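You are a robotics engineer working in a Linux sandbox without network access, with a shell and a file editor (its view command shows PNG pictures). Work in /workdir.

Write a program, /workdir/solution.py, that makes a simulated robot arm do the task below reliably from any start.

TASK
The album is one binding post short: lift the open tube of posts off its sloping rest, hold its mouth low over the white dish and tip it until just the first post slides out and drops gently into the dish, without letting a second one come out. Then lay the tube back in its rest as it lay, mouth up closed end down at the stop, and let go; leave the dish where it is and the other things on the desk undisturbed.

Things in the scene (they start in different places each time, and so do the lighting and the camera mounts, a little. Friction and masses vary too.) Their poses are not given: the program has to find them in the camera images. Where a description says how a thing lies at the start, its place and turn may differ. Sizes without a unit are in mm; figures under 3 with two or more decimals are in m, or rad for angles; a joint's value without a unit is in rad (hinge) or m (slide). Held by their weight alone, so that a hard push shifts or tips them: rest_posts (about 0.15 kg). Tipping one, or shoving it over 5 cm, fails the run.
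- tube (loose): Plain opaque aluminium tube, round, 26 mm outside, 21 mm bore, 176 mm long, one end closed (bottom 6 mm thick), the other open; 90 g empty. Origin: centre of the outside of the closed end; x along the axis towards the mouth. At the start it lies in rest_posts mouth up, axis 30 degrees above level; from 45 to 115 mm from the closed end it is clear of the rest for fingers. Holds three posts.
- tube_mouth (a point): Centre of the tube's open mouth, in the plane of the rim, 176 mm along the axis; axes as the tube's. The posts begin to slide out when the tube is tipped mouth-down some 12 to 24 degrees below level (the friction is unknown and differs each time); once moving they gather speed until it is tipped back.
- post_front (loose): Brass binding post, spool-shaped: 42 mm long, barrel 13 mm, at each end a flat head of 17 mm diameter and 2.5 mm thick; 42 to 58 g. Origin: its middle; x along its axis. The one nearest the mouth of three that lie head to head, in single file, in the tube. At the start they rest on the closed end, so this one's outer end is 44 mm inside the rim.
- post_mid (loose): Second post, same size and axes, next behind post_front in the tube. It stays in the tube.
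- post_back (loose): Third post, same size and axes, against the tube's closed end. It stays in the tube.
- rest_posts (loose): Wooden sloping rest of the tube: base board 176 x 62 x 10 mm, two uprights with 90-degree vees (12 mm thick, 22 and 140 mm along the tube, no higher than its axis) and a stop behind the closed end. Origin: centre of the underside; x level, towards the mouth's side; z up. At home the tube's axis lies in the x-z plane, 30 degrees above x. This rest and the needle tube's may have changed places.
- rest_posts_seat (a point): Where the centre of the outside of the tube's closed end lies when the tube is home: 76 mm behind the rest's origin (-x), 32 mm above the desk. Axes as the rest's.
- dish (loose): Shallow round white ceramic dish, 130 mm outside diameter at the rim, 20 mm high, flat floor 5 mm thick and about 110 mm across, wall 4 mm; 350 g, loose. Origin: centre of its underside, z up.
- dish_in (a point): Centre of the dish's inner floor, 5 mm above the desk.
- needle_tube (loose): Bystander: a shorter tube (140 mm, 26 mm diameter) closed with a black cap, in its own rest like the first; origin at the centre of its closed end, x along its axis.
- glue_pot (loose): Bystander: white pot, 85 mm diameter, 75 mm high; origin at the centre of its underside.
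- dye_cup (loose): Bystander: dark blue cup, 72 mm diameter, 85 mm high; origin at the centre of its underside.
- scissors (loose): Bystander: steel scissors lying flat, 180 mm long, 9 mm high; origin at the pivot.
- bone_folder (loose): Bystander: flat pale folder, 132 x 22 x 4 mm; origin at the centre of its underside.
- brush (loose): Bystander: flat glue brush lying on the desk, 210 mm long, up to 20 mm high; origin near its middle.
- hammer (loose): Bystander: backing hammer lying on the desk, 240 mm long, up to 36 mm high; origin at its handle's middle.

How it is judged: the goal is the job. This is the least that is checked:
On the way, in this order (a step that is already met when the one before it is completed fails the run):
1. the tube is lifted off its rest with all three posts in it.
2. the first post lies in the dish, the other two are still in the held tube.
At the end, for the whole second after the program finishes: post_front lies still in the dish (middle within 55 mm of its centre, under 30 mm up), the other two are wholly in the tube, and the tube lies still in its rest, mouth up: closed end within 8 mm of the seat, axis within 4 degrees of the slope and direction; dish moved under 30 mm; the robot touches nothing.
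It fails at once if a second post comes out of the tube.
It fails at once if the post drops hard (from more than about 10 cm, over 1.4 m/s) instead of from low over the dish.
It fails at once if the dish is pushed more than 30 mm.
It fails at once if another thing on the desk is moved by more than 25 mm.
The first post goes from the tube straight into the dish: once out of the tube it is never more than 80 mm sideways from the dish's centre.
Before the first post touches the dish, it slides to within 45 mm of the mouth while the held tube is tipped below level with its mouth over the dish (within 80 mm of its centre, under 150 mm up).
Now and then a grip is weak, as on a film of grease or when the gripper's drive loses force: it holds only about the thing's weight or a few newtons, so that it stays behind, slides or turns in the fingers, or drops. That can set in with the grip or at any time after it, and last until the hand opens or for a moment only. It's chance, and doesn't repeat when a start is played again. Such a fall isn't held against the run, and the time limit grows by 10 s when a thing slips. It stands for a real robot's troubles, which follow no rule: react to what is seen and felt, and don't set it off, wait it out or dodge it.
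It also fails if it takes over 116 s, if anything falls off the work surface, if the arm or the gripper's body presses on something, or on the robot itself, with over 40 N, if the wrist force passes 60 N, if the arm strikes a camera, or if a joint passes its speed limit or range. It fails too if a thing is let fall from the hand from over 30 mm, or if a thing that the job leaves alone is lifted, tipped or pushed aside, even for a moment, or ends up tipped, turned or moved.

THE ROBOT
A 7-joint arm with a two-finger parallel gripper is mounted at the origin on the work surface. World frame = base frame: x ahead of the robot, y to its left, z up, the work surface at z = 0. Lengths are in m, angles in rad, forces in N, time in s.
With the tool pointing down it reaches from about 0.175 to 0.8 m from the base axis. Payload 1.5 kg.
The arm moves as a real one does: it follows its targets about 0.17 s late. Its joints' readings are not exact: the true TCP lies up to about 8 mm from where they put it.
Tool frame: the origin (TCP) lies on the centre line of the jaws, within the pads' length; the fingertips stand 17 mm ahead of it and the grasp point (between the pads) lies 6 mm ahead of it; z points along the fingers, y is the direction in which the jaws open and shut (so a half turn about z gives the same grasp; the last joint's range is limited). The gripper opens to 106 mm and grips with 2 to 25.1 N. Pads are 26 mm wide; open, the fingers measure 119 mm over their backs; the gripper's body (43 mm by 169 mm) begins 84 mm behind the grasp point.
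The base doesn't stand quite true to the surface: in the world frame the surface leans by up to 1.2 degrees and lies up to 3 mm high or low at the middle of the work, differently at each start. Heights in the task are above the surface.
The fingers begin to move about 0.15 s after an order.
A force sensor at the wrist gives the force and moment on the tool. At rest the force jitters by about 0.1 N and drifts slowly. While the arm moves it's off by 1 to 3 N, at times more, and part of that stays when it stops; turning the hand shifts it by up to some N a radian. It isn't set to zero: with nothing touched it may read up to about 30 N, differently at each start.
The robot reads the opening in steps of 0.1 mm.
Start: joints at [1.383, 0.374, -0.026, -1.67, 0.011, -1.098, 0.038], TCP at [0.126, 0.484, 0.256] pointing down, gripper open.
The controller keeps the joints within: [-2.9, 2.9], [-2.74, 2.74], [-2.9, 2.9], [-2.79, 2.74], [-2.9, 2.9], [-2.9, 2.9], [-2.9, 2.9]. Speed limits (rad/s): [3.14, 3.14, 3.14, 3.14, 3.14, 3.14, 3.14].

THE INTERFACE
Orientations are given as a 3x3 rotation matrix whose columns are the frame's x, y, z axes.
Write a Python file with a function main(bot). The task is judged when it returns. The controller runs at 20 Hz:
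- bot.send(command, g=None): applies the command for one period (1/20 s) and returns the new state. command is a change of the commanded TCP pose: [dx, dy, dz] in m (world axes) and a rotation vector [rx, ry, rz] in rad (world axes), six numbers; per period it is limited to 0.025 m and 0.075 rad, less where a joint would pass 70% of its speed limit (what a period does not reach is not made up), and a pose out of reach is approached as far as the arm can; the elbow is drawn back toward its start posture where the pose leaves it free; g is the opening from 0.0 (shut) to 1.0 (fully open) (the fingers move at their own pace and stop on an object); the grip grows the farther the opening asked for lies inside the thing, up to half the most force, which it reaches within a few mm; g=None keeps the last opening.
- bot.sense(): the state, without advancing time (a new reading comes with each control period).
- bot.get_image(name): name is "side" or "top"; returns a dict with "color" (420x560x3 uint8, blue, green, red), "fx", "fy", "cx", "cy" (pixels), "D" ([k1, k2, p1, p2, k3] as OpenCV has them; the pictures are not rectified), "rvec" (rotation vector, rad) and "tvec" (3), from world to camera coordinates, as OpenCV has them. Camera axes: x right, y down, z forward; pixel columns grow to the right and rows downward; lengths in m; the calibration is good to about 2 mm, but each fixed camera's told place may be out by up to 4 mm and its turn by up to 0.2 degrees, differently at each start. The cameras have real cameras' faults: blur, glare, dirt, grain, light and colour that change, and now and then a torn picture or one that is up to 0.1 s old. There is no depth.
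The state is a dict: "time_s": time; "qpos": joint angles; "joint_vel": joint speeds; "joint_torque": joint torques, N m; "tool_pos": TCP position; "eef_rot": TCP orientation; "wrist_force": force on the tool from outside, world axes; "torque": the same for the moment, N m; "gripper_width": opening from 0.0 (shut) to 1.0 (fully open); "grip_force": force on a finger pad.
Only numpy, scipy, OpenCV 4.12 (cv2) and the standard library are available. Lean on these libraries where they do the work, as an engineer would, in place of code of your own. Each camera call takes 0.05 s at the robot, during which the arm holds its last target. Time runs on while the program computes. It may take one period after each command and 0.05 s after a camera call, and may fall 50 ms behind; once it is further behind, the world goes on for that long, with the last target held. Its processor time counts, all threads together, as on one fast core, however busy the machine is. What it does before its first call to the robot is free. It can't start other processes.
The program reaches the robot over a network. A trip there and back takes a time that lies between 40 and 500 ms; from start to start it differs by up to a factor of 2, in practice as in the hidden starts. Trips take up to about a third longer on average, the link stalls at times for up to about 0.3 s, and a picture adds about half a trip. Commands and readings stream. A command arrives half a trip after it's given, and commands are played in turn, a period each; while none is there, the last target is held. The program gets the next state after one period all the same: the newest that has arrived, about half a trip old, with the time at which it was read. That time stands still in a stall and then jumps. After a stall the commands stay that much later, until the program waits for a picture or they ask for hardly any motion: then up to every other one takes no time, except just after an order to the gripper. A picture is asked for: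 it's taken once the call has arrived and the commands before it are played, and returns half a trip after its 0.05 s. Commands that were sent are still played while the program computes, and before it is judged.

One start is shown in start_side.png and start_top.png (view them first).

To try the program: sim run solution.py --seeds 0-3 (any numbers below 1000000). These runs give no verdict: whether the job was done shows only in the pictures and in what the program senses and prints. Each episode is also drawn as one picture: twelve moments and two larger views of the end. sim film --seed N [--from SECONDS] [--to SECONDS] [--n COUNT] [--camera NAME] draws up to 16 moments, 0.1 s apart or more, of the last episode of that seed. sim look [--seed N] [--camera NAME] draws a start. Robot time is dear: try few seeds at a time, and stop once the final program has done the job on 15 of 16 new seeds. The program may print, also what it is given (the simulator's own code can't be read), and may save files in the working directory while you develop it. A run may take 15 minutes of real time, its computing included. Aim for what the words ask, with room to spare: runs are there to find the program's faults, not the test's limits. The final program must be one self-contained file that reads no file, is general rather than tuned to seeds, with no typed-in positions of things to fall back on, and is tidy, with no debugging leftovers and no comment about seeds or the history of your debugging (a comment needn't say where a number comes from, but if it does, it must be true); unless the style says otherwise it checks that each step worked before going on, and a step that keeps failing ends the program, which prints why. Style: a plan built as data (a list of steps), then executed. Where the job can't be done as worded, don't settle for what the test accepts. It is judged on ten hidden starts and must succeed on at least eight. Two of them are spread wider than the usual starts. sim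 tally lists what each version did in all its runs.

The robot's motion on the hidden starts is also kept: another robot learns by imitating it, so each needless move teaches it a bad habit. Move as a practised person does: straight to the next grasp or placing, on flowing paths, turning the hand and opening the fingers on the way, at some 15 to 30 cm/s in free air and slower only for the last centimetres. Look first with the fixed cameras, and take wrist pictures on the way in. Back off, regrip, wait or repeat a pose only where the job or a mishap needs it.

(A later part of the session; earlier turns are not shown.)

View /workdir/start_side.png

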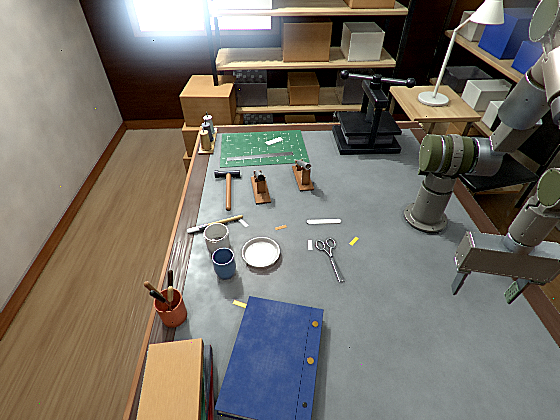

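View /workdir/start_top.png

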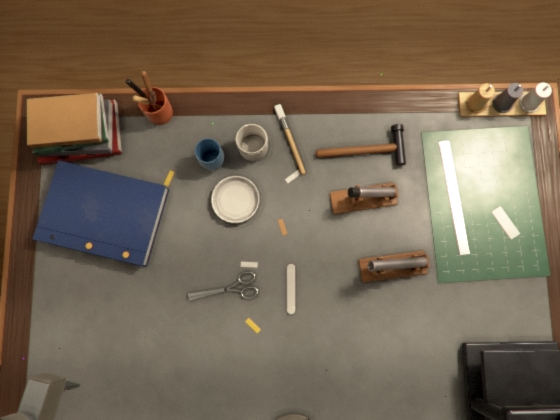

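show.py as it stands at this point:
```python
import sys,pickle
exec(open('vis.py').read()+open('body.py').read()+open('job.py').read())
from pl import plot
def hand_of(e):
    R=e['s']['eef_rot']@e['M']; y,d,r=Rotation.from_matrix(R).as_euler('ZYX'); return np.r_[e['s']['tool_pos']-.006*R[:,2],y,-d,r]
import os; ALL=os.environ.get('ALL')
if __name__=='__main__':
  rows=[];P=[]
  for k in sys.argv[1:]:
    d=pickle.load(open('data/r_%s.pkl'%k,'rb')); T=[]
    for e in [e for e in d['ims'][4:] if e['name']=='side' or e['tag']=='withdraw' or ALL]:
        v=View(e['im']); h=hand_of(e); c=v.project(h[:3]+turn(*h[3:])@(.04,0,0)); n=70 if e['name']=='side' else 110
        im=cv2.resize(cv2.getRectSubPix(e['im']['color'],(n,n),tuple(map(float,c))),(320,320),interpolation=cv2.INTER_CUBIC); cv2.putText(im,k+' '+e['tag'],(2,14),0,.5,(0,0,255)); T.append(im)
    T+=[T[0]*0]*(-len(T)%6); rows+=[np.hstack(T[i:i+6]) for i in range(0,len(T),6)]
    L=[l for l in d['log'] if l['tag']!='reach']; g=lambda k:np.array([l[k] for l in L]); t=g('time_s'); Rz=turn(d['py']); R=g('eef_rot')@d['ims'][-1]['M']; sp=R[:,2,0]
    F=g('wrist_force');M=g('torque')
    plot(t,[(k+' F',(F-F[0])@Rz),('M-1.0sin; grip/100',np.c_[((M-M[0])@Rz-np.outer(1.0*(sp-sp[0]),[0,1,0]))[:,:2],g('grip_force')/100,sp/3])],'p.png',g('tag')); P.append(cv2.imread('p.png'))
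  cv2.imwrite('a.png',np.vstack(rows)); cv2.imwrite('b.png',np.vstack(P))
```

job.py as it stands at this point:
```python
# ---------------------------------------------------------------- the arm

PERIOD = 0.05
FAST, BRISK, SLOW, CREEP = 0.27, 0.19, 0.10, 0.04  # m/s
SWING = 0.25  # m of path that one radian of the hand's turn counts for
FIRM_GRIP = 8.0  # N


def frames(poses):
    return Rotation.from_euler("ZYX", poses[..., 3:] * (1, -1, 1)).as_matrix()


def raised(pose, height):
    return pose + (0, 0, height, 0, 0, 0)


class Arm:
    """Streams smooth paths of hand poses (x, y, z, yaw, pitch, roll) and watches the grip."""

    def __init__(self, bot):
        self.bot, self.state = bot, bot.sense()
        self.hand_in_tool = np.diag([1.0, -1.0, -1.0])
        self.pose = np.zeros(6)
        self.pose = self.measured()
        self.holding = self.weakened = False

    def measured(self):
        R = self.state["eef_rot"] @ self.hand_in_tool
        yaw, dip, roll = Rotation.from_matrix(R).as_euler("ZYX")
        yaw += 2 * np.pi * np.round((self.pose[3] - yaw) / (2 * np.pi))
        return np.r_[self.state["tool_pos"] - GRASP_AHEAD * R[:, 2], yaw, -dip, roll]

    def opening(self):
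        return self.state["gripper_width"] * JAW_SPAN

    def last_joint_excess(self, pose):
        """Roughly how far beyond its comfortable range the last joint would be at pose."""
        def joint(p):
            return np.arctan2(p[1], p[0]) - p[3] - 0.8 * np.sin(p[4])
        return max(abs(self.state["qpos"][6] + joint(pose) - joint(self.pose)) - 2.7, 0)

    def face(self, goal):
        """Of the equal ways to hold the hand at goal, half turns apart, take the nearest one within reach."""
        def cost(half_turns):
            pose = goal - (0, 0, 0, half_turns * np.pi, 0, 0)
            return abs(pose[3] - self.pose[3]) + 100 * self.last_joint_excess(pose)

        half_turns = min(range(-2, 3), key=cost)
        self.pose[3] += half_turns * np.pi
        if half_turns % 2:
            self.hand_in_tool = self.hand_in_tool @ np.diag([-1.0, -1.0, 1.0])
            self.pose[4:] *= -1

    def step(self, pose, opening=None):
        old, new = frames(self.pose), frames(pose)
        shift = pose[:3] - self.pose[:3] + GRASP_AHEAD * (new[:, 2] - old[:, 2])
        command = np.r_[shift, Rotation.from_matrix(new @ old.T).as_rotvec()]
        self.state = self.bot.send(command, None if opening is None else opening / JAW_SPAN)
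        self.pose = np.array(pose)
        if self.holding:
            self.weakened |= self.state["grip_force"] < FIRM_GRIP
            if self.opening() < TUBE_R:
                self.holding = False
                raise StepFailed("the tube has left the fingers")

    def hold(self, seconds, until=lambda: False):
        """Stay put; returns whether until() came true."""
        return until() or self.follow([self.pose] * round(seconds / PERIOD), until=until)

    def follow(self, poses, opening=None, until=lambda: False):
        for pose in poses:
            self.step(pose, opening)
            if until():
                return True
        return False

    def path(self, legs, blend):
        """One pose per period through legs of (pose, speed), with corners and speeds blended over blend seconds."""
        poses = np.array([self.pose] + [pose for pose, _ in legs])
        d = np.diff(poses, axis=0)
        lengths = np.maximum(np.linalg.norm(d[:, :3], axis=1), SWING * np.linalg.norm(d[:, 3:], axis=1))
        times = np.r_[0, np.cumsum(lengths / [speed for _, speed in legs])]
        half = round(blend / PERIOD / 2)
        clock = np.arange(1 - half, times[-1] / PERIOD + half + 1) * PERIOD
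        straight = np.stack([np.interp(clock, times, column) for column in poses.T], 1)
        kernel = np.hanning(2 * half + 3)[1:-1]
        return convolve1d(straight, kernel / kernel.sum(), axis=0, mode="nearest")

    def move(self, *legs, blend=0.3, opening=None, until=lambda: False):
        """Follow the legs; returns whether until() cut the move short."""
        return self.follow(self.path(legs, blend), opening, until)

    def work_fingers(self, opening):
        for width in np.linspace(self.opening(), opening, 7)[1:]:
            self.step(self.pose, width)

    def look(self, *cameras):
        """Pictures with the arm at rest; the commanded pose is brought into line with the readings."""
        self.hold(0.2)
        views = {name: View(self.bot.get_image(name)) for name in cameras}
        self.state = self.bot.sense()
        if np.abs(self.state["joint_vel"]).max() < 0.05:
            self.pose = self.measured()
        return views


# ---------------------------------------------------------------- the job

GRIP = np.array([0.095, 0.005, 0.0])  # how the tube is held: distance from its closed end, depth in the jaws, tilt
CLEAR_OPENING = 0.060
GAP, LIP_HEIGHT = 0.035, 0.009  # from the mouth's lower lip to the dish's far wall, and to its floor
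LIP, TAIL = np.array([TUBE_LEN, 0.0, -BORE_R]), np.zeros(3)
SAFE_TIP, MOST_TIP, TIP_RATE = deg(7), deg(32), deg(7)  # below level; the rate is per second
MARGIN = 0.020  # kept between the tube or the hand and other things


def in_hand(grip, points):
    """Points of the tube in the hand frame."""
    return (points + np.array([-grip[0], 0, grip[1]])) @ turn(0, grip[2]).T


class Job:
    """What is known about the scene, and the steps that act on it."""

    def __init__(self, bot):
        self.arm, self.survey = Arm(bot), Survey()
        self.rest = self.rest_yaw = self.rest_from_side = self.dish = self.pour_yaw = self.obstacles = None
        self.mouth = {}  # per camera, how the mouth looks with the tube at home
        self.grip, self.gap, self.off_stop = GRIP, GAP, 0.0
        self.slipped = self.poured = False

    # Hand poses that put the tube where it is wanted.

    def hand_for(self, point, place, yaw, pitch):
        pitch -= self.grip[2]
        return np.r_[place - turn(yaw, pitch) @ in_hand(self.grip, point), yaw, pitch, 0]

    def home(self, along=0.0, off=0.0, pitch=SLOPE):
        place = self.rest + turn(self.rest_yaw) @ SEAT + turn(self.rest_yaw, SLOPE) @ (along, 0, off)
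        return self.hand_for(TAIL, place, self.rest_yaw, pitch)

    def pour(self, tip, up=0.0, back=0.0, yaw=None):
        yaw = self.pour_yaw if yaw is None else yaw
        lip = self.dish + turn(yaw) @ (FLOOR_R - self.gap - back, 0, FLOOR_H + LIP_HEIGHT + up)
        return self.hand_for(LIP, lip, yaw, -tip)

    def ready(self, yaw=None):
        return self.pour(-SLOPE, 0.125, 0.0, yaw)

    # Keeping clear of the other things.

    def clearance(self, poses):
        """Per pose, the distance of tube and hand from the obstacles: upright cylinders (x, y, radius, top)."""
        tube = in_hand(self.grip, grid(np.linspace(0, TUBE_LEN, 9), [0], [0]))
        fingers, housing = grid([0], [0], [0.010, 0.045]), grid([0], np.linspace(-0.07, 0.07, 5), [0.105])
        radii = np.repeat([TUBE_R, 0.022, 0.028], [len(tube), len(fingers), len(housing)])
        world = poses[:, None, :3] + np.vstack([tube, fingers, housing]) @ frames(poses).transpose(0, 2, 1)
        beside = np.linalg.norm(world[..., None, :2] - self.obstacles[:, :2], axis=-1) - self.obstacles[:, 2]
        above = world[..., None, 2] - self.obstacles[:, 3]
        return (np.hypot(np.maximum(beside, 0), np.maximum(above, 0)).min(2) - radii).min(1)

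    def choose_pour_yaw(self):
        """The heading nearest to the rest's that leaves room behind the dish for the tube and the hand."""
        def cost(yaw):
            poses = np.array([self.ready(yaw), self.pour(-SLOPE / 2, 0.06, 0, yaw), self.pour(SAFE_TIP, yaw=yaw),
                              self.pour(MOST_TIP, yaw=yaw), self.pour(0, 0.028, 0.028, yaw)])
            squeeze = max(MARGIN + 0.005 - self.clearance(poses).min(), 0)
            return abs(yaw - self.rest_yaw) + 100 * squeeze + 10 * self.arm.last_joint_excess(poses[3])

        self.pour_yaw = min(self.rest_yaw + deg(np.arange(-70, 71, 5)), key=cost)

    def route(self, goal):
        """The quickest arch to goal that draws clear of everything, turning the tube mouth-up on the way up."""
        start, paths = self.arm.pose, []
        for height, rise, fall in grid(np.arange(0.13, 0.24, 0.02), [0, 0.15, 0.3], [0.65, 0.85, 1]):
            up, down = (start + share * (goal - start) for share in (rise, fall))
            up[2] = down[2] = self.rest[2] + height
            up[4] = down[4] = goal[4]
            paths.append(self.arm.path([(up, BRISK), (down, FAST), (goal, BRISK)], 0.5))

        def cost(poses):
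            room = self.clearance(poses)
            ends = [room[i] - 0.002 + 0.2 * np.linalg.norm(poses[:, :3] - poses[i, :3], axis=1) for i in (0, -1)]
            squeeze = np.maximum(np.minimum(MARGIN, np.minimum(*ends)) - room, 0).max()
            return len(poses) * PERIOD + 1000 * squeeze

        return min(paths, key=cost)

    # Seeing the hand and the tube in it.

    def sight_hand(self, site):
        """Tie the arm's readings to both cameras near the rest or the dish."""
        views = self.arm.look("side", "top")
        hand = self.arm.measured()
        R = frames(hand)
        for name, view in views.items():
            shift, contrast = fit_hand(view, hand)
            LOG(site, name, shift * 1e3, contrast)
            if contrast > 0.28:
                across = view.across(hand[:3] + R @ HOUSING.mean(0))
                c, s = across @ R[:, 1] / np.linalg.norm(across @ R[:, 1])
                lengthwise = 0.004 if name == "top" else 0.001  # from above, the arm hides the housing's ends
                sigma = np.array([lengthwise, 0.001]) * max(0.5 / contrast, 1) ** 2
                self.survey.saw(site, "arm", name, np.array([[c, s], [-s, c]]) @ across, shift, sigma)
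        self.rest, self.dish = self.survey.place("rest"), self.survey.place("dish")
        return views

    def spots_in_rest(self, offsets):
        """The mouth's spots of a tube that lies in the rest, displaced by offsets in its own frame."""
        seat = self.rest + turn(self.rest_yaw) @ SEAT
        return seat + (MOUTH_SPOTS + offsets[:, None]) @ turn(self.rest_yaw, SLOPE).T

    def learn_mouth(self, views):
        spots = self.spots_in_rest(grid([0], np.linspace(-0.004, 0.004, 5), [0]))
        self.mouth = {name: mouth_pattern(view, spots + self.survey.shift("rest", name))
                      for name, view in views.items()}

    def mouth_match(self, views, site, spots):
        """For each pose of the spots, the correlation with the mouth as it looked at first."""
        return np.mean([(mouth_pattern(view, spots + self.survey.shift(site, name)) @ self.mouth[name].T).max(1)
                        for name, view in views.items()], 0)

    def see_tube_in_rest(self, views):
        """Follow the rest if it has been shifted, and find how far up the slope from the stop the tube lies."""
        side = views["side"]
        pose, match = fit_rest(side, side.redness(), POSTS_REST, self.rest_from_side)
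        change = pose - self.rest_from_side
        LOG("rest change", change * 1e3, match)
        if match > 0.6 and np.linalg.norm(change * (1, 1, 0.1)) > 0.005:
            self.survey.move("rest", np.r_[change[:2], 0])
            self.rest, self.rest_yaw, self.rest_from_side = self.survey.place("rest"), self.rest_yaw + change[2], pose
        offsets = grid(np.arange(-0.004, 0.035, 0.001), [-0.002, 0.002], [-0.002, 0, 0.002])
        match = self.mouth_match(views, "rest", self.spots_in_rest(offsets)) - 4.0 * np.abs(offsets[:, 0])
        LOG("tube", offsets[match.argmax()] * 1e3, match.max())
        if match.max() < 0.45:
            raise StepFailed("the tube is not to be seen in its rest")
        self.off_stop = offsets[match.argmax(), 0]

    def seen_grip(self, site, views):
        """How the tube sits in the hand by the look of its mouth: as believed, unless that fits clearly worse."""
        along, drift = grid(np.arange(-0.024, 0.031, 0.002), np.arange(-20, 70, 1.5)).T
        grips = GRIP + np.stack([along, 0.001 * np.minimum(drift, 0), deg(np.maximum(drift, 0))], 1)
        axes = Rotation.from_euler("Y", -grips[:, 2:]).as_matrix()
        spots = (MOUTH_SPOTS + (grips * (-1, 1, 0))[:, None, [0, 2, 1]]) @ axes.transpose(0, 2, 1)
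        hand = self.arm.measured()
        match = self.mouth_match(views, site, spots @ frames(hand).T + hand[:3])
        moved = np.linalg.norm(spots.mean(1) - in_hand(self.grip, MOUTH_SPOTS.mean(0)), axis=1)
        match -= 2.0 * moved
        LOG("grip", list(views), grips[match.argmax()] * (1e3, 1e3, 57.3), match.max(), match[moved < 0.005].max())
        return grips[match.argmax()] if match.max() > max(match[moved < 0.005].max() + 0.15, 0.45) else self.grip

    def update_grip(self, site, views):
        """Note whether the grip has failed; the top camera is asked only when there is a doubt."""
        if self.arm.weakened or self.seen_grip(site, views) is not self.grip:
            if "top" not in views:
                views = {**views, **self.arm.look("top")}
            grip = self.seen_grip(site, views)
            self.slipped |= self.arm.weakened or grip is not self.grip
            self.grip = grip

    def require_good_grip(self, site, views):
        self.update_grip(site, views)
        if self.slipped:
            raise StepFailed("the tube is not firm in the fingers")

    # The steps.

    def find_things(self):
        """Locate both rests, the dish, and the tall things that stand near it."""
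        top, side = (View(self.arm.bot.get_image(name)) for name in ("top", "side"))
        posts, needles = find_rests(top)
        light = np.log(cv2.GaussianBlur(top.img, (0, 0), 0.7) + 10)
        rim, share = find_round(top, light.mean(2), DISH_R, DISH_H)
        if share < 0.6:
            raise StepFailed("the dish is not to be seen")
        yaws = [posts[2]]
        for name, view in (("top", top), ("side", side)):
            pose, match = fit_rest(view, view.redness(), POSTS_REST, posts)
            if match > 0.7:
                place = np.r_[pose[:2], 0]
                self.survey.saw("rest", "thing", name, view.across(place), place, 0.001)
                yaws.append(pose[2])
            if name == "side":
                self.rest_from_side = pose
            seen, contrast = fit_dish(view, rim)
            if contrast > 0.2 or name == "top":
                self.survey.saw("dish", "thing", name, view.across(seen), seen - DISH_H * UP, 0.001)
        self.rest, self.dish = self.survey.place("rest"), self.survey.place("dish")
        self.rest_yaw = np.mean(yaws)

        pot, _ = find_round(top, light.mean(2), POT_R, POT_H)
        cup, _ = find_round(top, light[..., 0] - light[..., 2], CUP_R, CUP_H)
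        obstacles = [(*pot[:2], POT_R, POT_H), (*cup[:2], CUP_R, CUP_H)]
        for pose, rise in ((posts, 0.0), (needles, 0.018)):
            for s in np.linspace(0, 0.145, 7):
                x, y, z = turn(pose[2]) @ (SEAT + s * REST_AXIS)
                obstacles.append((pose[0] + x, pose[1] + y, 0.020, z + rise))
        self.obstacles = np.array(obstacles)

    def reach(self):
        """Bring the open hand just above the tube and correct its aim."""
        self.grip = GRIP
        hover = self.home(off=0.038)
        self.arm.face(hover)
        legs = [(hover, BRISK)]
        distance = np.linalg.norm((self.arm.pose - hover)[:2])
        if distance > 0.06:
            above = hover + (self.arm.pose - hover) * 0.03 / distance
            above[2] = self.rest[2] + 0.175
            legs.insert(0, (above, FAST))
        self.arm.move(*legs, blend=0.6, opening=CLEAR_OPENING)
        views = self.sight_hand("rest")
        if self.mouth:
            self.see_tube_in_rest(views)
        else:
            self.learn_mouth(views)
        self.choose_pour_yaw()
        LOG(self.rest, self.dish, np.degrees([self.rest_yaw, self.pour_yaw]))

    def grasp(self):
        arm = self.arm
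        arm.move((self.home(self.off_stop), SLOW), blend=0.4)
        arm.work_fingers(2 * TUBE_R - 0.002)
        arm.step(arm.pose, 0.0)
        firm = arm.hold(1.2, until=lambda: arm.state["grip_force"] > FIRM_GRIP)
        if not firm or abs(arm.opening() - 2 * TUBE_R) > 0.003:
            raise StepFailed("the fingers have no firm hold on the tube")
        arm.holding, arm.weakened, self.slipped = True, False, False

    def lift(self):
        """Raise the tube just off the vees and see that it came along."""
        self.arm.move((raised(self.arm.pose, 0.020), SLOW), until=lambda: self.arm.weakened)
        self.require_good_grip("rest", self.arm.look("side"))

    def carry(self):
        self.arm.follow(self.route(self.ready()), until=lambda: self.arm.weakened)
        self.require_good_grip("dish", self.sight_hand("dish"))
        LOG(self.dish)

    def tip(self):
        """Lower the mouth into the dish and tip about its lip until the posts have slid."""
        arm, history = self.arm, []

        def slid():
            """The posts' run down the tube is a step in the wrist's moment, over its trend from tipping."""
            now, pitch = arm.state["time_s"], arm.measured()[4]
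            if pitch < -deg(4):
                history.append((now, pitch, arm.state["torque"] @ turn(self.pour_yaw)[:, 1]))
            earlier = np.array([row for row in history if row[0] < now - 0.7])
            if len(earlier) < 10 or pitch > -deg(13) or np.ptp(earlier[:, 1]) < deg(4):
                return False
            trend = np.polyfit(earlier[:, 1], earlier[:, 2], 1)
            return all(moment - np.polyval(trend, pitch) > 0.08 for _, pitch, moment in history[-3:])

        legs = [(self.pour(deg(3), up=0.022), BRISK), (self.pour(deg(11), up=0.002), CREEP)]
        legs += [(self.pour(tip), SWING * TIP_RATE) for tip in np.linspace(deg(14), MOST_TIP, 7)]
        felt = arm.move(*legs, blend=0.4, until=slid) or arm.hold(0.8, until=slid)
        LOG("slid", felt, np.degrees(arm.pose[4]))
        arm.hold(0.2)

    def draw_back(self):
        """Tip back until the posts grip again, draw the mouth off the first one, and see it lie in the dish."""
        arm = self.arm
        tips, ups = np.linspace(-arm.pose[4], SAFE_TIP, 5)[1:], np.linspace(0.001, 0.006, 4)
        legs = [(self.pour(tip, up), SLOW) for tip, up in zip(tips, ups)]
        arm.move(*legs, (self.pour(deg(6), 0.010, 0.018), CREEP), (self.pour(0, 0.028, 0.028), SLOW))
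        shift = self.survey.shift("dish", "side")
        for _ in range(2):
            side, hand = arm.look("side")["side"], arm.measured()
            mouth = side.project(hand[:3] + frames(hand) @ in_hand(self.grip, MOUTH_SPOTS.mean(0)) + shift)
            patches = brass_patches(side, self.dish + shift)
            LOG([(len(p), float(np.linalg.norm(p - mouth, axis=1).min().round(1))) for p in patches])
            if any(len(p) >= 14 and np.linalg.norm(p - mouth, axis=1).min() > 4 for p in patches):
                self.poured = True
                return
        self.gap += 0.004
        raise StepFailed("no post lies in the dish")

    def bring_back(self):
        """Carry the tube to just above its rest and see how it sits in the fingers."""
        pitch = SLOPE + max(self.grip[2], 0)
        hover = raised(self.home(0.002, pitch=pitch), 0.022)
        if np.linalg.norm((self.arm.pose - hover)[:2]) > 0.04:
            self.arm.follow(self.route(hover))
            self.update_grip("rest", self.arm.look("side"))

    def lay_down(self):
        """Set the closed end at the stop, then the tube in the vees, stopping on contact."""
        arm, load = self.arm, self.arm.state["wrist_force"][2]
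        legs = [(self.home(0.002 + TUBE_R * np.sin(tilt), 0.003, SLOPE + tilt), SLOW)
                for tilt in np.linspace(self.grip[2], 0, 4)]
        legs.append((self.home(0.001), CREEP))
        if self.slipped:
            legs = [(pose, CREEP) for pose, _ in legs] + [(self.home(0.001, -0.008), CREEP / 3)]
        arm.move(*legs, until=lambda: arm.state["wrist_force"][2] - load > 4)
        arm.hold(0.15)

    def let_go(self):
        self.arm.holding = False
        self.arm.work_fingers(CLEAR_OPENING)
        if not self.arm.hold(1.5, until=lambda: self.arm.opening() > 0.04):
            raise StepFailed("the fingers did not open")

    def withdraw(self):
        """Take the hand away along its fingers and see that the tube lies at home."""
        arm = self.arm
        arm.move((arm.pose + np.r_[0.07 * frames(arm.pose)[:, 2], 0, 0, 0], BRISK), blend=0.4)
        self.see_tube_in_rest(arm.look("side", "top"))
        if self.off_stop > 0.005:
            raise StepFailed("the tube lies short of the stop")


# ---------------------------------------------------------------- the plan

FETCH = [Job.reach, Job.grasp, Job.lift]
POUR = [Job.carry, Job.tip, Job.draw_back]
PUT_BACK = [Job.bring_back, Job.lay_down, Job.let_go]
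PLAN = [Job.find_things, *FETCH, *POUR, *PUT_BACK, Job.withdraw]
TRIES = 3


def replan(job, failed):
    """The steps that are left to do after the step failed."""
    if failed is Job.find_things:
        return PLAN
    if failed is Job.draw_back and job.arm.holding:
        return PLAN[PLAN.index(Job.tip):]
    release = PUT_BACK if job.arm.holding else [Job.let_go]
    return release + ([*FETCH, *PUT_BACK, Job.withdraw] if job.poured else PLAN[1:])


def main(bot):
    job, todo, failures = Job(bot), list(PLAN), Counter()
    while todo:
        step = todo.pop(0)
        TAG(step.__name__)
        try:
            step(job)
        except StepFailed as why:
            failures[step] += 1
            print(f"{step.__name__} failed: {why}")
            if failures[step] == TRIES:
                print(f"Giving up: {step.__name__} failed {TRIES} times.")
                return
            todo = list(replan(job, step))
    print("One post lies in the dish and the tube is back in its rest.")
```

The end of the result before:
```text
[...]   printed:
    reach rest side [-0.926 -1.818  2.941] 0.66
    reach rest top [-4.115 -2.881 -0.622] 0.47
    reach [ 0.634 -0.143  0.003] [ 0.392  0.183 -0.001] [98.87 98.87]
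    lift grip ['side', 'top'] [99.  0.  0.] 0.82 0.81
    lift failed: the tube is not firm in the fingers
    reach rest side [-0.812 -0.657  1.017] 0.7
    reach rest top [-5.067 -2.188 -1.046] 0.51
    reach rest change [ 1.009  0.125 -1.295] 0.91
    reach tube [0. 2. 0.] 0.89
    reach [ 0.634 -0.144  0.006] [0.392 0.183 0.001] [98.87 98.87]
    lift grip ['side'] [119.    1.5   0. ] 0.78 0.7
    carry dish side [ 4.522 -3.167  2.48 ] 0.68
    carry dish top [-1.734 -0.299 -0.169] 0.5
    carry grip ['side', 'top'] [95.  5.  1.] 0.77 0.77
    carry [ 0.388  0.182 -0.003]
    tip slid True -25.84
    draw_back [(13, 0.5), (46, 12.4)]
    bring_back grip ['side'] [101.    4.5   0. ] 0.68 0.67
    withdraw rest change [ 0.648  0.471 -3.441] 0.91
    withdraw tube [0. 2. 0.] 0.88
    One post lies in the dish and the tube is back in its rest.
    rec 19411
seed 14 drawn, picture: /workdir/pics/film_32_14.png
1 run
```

```bash
cd /workdir; sim tally | cut -c1-170; python3 show.py 34526 19411; python3 - <<'E'
import pickle,numpy as np
for k in('34526','19411'):
    d=pickle.load(open('/workdir/data/r_%s.pkl'%k,'rb')); last=None
    for l in d['log']:
        c=(round(l['grip_force']),l['tag'])
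        if c!=last: print(k,round(l['time_s'],2),c,round(l['gripper_width']*106,2),l['g'])
        last=c
E
```

View /workdir/b.png

```text
version 1, grab.py: 2 runs, on seeds 0-1; peak wrist force 0 N, highest fall 0 mm, largest shift of a thing to be left alone 0 mm
version 2, grab.py: 14 runs, on seeds 2-15; peak wrist force 0 N, highest fall 0 mm, largest shift of a thing to be left alone 0 mm
version 3, ex.py: 1 runs, on seeds 0; peak wrist force 14 N, highest fall 2 mm, largest shift of a thing to be left alone 3 mm
version 4, ex.py: 3 runs, on seeds 0-1,4; peak wrist force 13 N, highest fall 5 mm, largest shift of a thing to be left alone 16 mm
version 5, exa.py: 1 runs, on seeds 2; peak wrist force 3 N, highest fall 6 mm, largest shift of a thing to be left alone 2 mm
version 6, exb.py: 1 runs, on seeds 3; peak wrist force 3 N, highest fall 5 mm, largest shift of a thing to be left alone 3 mm
version 7, ex.py: 4 runs, on seeds 5-8; peak wrist force 4 N, highest fall 5 mm, largest shift of a thing to be left alone 5 mm
version 8, ex.py: 4 runs, on seeds 9-12; peak wrist force 3 N, highest fall 5 mm, largest shift of a thing to be left alone 4 mm
version 9, exa.py: 1 runs, on seeds 13; peak wrist force 7 N, highest fall 2 mm, largest shift of a thing to be left alone 2 mm
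version 10, exb.py: 1 runs, on seeds 14; peak wrist force 3 N, highest fall 2 mm, largest shift of a thing to be left alone 2 mm
The program as it stands hasn't run.
34526 0.98 (0, 'reach') 106.06 0.5660377358490566
34526 5.99 (0, 'grasp') 60.0 None
34526 7.49 (1, 'grasp') 30.71 None
34526 7.55 (13, 'grasp') 25.93 None
34526 7.59 (13, 'lift') 25.93 0.24339622641509434
34526 7.75 (12, 'lift') 25.93 0.24339622641509434
34526 7.79 (11, 'lift') 25.93 0.24339622641509434
34526 7.98 (13, 'lift') 25.93 0.24339622641509434
34526 8.09 (9, 'lift') 25.93 0.24339622641509434
34526 8.12 (7, 'lift') 25.93 0.24339622641509434
34526 9.21 (7, 'lay_down') 25.93 0.24339622641509434
34526 10.42 (7, 'let_go') 25.93 0.29822243071850507
34526 10.77 (0, 'let_go') 29.93 None
34526 10.97 (0, 'reach') 51.48 0.5660377358490566
34526 12.77 (0, 'grasp') 60.0 None
34526 14.23 (2, 'grasp') 30.71 None
34526 14.32 (13, 'grasp') 25.93 None
34526 14.33 (13, 'lift') 25.93 None
34526 15.45 (13, 'carry') 25.93 None
34526 19.12 (13, 'tip') 25.93 None
34526 23.07 (13, 'draw_back') 25.93 None
34526 25.7 (13, 'bring_back') 25.93 None
34526 29.25 (13, 'lay_down') 25.93 None
34526 29.98 (13, 'let_go') 25.93 0.29822243071850507
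34526 30.34 (0, 'let_go') 29.93 None
34526 30.52 (0, 'withdraw') 49.93 None
19411 1.21 (0, 'reach') 106.06 0.5660377358490566
19411 6.34 (0, 'grasp') 60.0 None
19411 7.94 (13, 'grasp') 25.93 None
19411 7.99 (13, 'lift') 25.93 None
19411 8.12 (7, 'lift') 25.93 None
19411 8.21 (2, 'lift') 25.93 None
19411 9.5 (2, 'lay_down') 25.93 None
19411 10.69 (2, 'let_go') 25.93 0.29822243071850507
19411 11.09 (0, 'let_go') 26.71 None
19411 11.29 (0, 'reach') 46.96 0.5660377358490566
19411 13.26 (0, 'grasp') 60.0 None
19411 14.75 (13, 'grasp') 25.93 None
19411 14.8 (13, 'lift') 25.93 None
19411 15.97 (13, 'carry') 25.93 None
19411 19.45 (13, 'tip') 25.93 0.24056603773584906
19411 23.61 (13, 'draw_back') 25.93 0.24056603773584906
19411 26.27 (13, 'bring_back') 25.93 0.24056603773584906
19411 29.17 (13, 'lay_down') 25.93 0.24056603773584906
19411 29.93 (13, 'let_go') 25.93 0.29822243071850507
19411 30.31 (0, 'let_go') 26.71 None
19411 30.52 (0, 'withdraw') 49.16 None
```

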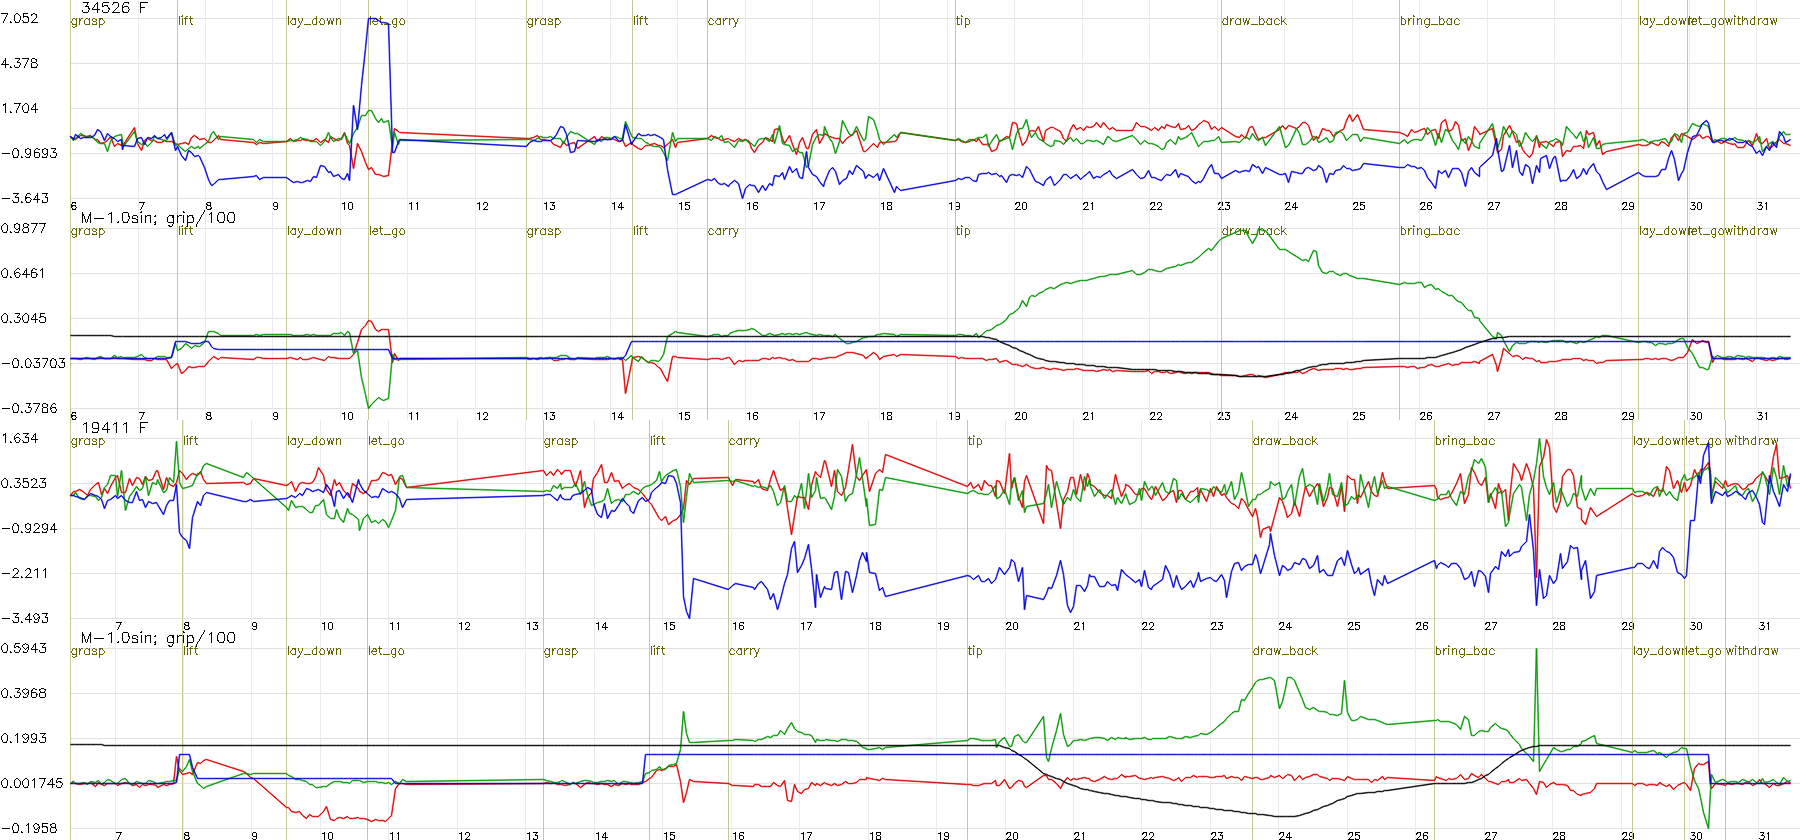

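```bash
cd /workdir; i=0; for w in "'carry',10" "'tip',0" "'tip',42" "'draw_back',25" "'bring_back',16"; do (cat ex.py; echo "WEAK=($w,8,0.0262); TRIES=1") > exa.py; sim run exa.py --seeds $((20+i)) | grep -E "seed|fail|Giv|rec"; i=$((i+1)); done; python3 - <<'E'
import cv2,glob,numpy as np
T=[]
for s in range(20,25):
    im=cv2.imread(sorted(glob.glob('/workdir/pics/film_*_%d.png'%s))[-1]); T.append(np.vstack([cv2.resize(im[800:1030,170:470],(390,300)),cv2.resize(im[830:1010,790:1024],(390,300))]))
cv2.imwrite('/workdir/a.png',np.hstack(T))
E
```

View /workdir/a.png

```text
seed 20: ran (12.87 s, 0.66 s of it while the program computed)
    carry failed: the tube is not firm in the fingers
    Giving up: carry failed 1 times.
    rec 23592
seed 20 drawn, picture: /workdir/pics/film_33_20.png
seed 21: ran (13.43 s, 0.72 s of it while the program computed)
    tip failed: the tube has left the fingers
    Giving up: tip failed 1 times.
    rec 12058
seed 21 drawn, picture: /workdir/pics/film_34_21.png
seed 22: ran (20.1 s, 0.51 s of it while the program computed)
    draw_back failed: no post lies in the dish
    Giving up: draw_back failed 1 times.
    rec 93144
seed 22 drawn, picture: /workdir/pics/film_35_22.png
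seed 23: ran (27.47 s, 0.4 s of it while the program computed)
    rec 37463
seed 23 drawn, picture: /workdir/pics/film_36_23.png
seed 24: ran (21.32 s, 0.54 s of it while the program computed)
    bring_back failed: the tube has left the fingers
    Giving up: bring_back failed 1 times.
    rec 05471
seed 24 drawn, picture: /workdir/pics/film_37_24.png
```

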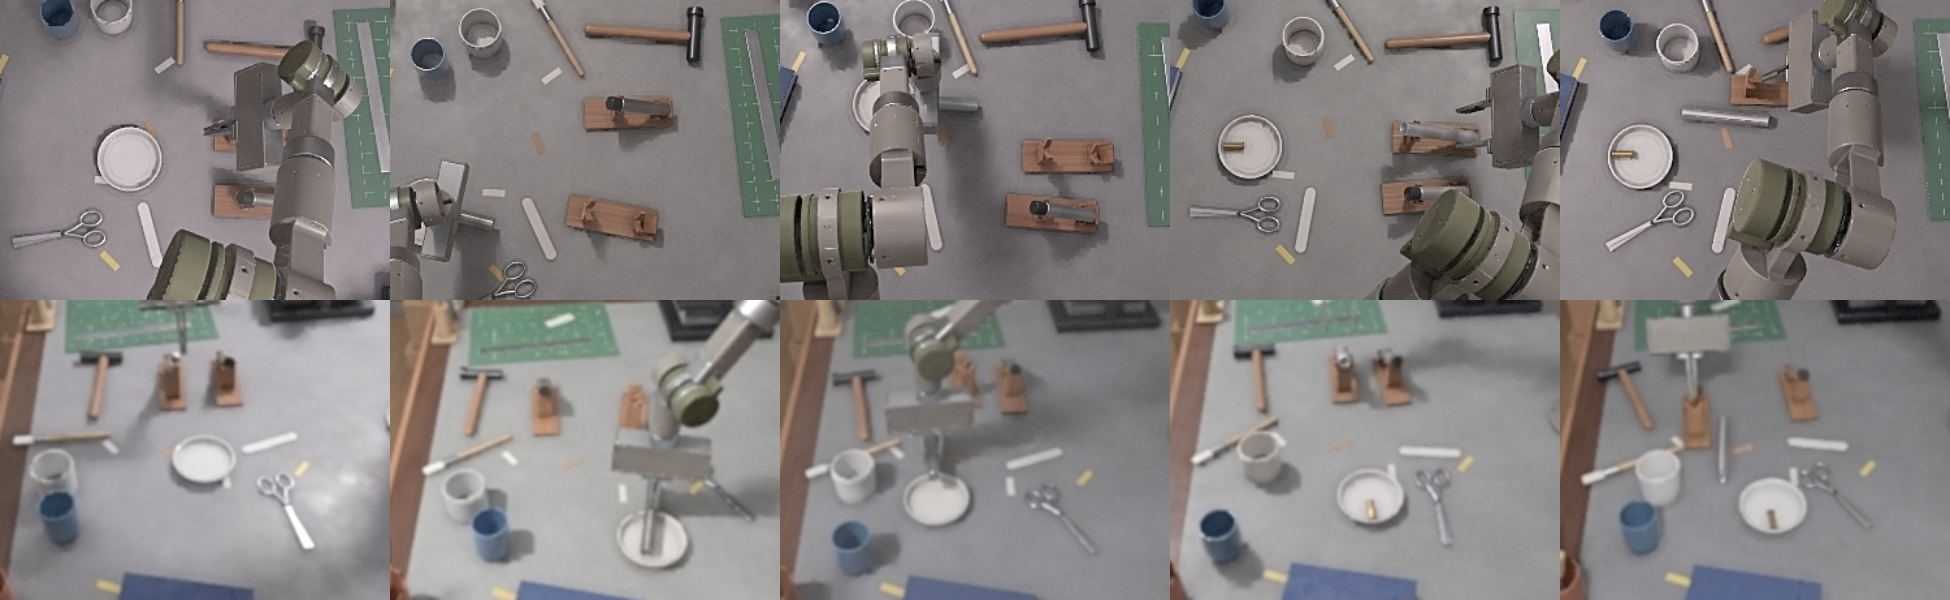

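```bash
cd /workdir; python3 - <<'E'
s=open('job.py').read()
s=s.replace('''    def reach(self):''','''    def stand_back(self):
        """Take the hand out of the cameras' view of the work, to where it started."""
        arm = self.arm
        park = np.r_[self.start[:3], arm.pose[3] + np.clip(self.start[3] - arm.pose[3], -0.5, 0.5), 0, 0]
        up = np.r_[arm.pose[:2], max(arm.pose[2], self.rest[2] + 0.19), arm.pose[3:]]
        arm.move((up, BRISK), (park, FAST), blend=0.5)

    def find_tube(self):
        self.arm.look("side", "top")

    def reach(self):''')
s=s.replace("        self.slipped = self.poured = False\n","        self.slipped = self.poured = False\n        self.start = self.arm.pose.copy()\n")
open('job.py','w').write(s)
E
cat vis.py body.py job.py dev.py > ex.py
i=0; for w in "'carry',20" "'tip',0" "'tip',42" "'tip',20" "'bring_back',16" "'bring_back',6"; do (cat ex.py; echo "WEAK=($w,8,0.027)
def replan(job,f):
    job.arm.holding=False; return [Job.let_go,Job.stand_back,Job.find_tube]") > exa.py; sim run exa.py --seeds $((20+i)) | grep -E "seed.*ran|fail|Giv|rec|Error"; i=$((i+1)); done | tee o.txt; python3 - <<'E'
import pickle,cv2,numpy as np
K=[l.split()[1] for l in open('/workdir/o.txt') if 'rec' in l]; T=[]
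for k in K:
    d=pickle.load(open('/workdir/data/r_%s.pkl'%k,'rb')); s,t=d['ims'][-2]['im']['color'],d['ims'][-1]['im']['color']
    T.append(np.vstack([cv2.resize(t[110:320,170:450],(640,480),interpolation=2),cv2.resize(s[160:295,210:390],(640,480),interpolation=2)]))
cv2.imwrite('/workdir/a.png',np.vstack([np.hstack(T[:3]),np.hstack(T[3:])]))
E
```

View /workdir/a.png

```text
seed 20: ran (17.82 s, 0.37 s of it while the program computed)
    carry failed: the tube is not firm in the fingers
    rec 23592
seed 21: ran (17.28 s, 0.5 s of it while the program computed)
    tip failed: the tube has left the fingers
    rec 12058
seed 22: ran (25.75 s, 0.73 s of it while the program computed)
    draw_back failed: no post lies in the dish
    rec 93144
seed 23: ran (24.32 s, 0.64 s of it while the program computed)
    draw_back failed: no post lies in the dish
    rec 37463
seed 24: ran (26.95 s, 0.53 s of it while the program computed)
    bring_back failed: the tube has left the fingers
    rec 05471
seed 25: ran (15.55 s, 0.6 s of it while the program computed)
    lift failed: the tube is not firm in the fingers
    rec 42487
```

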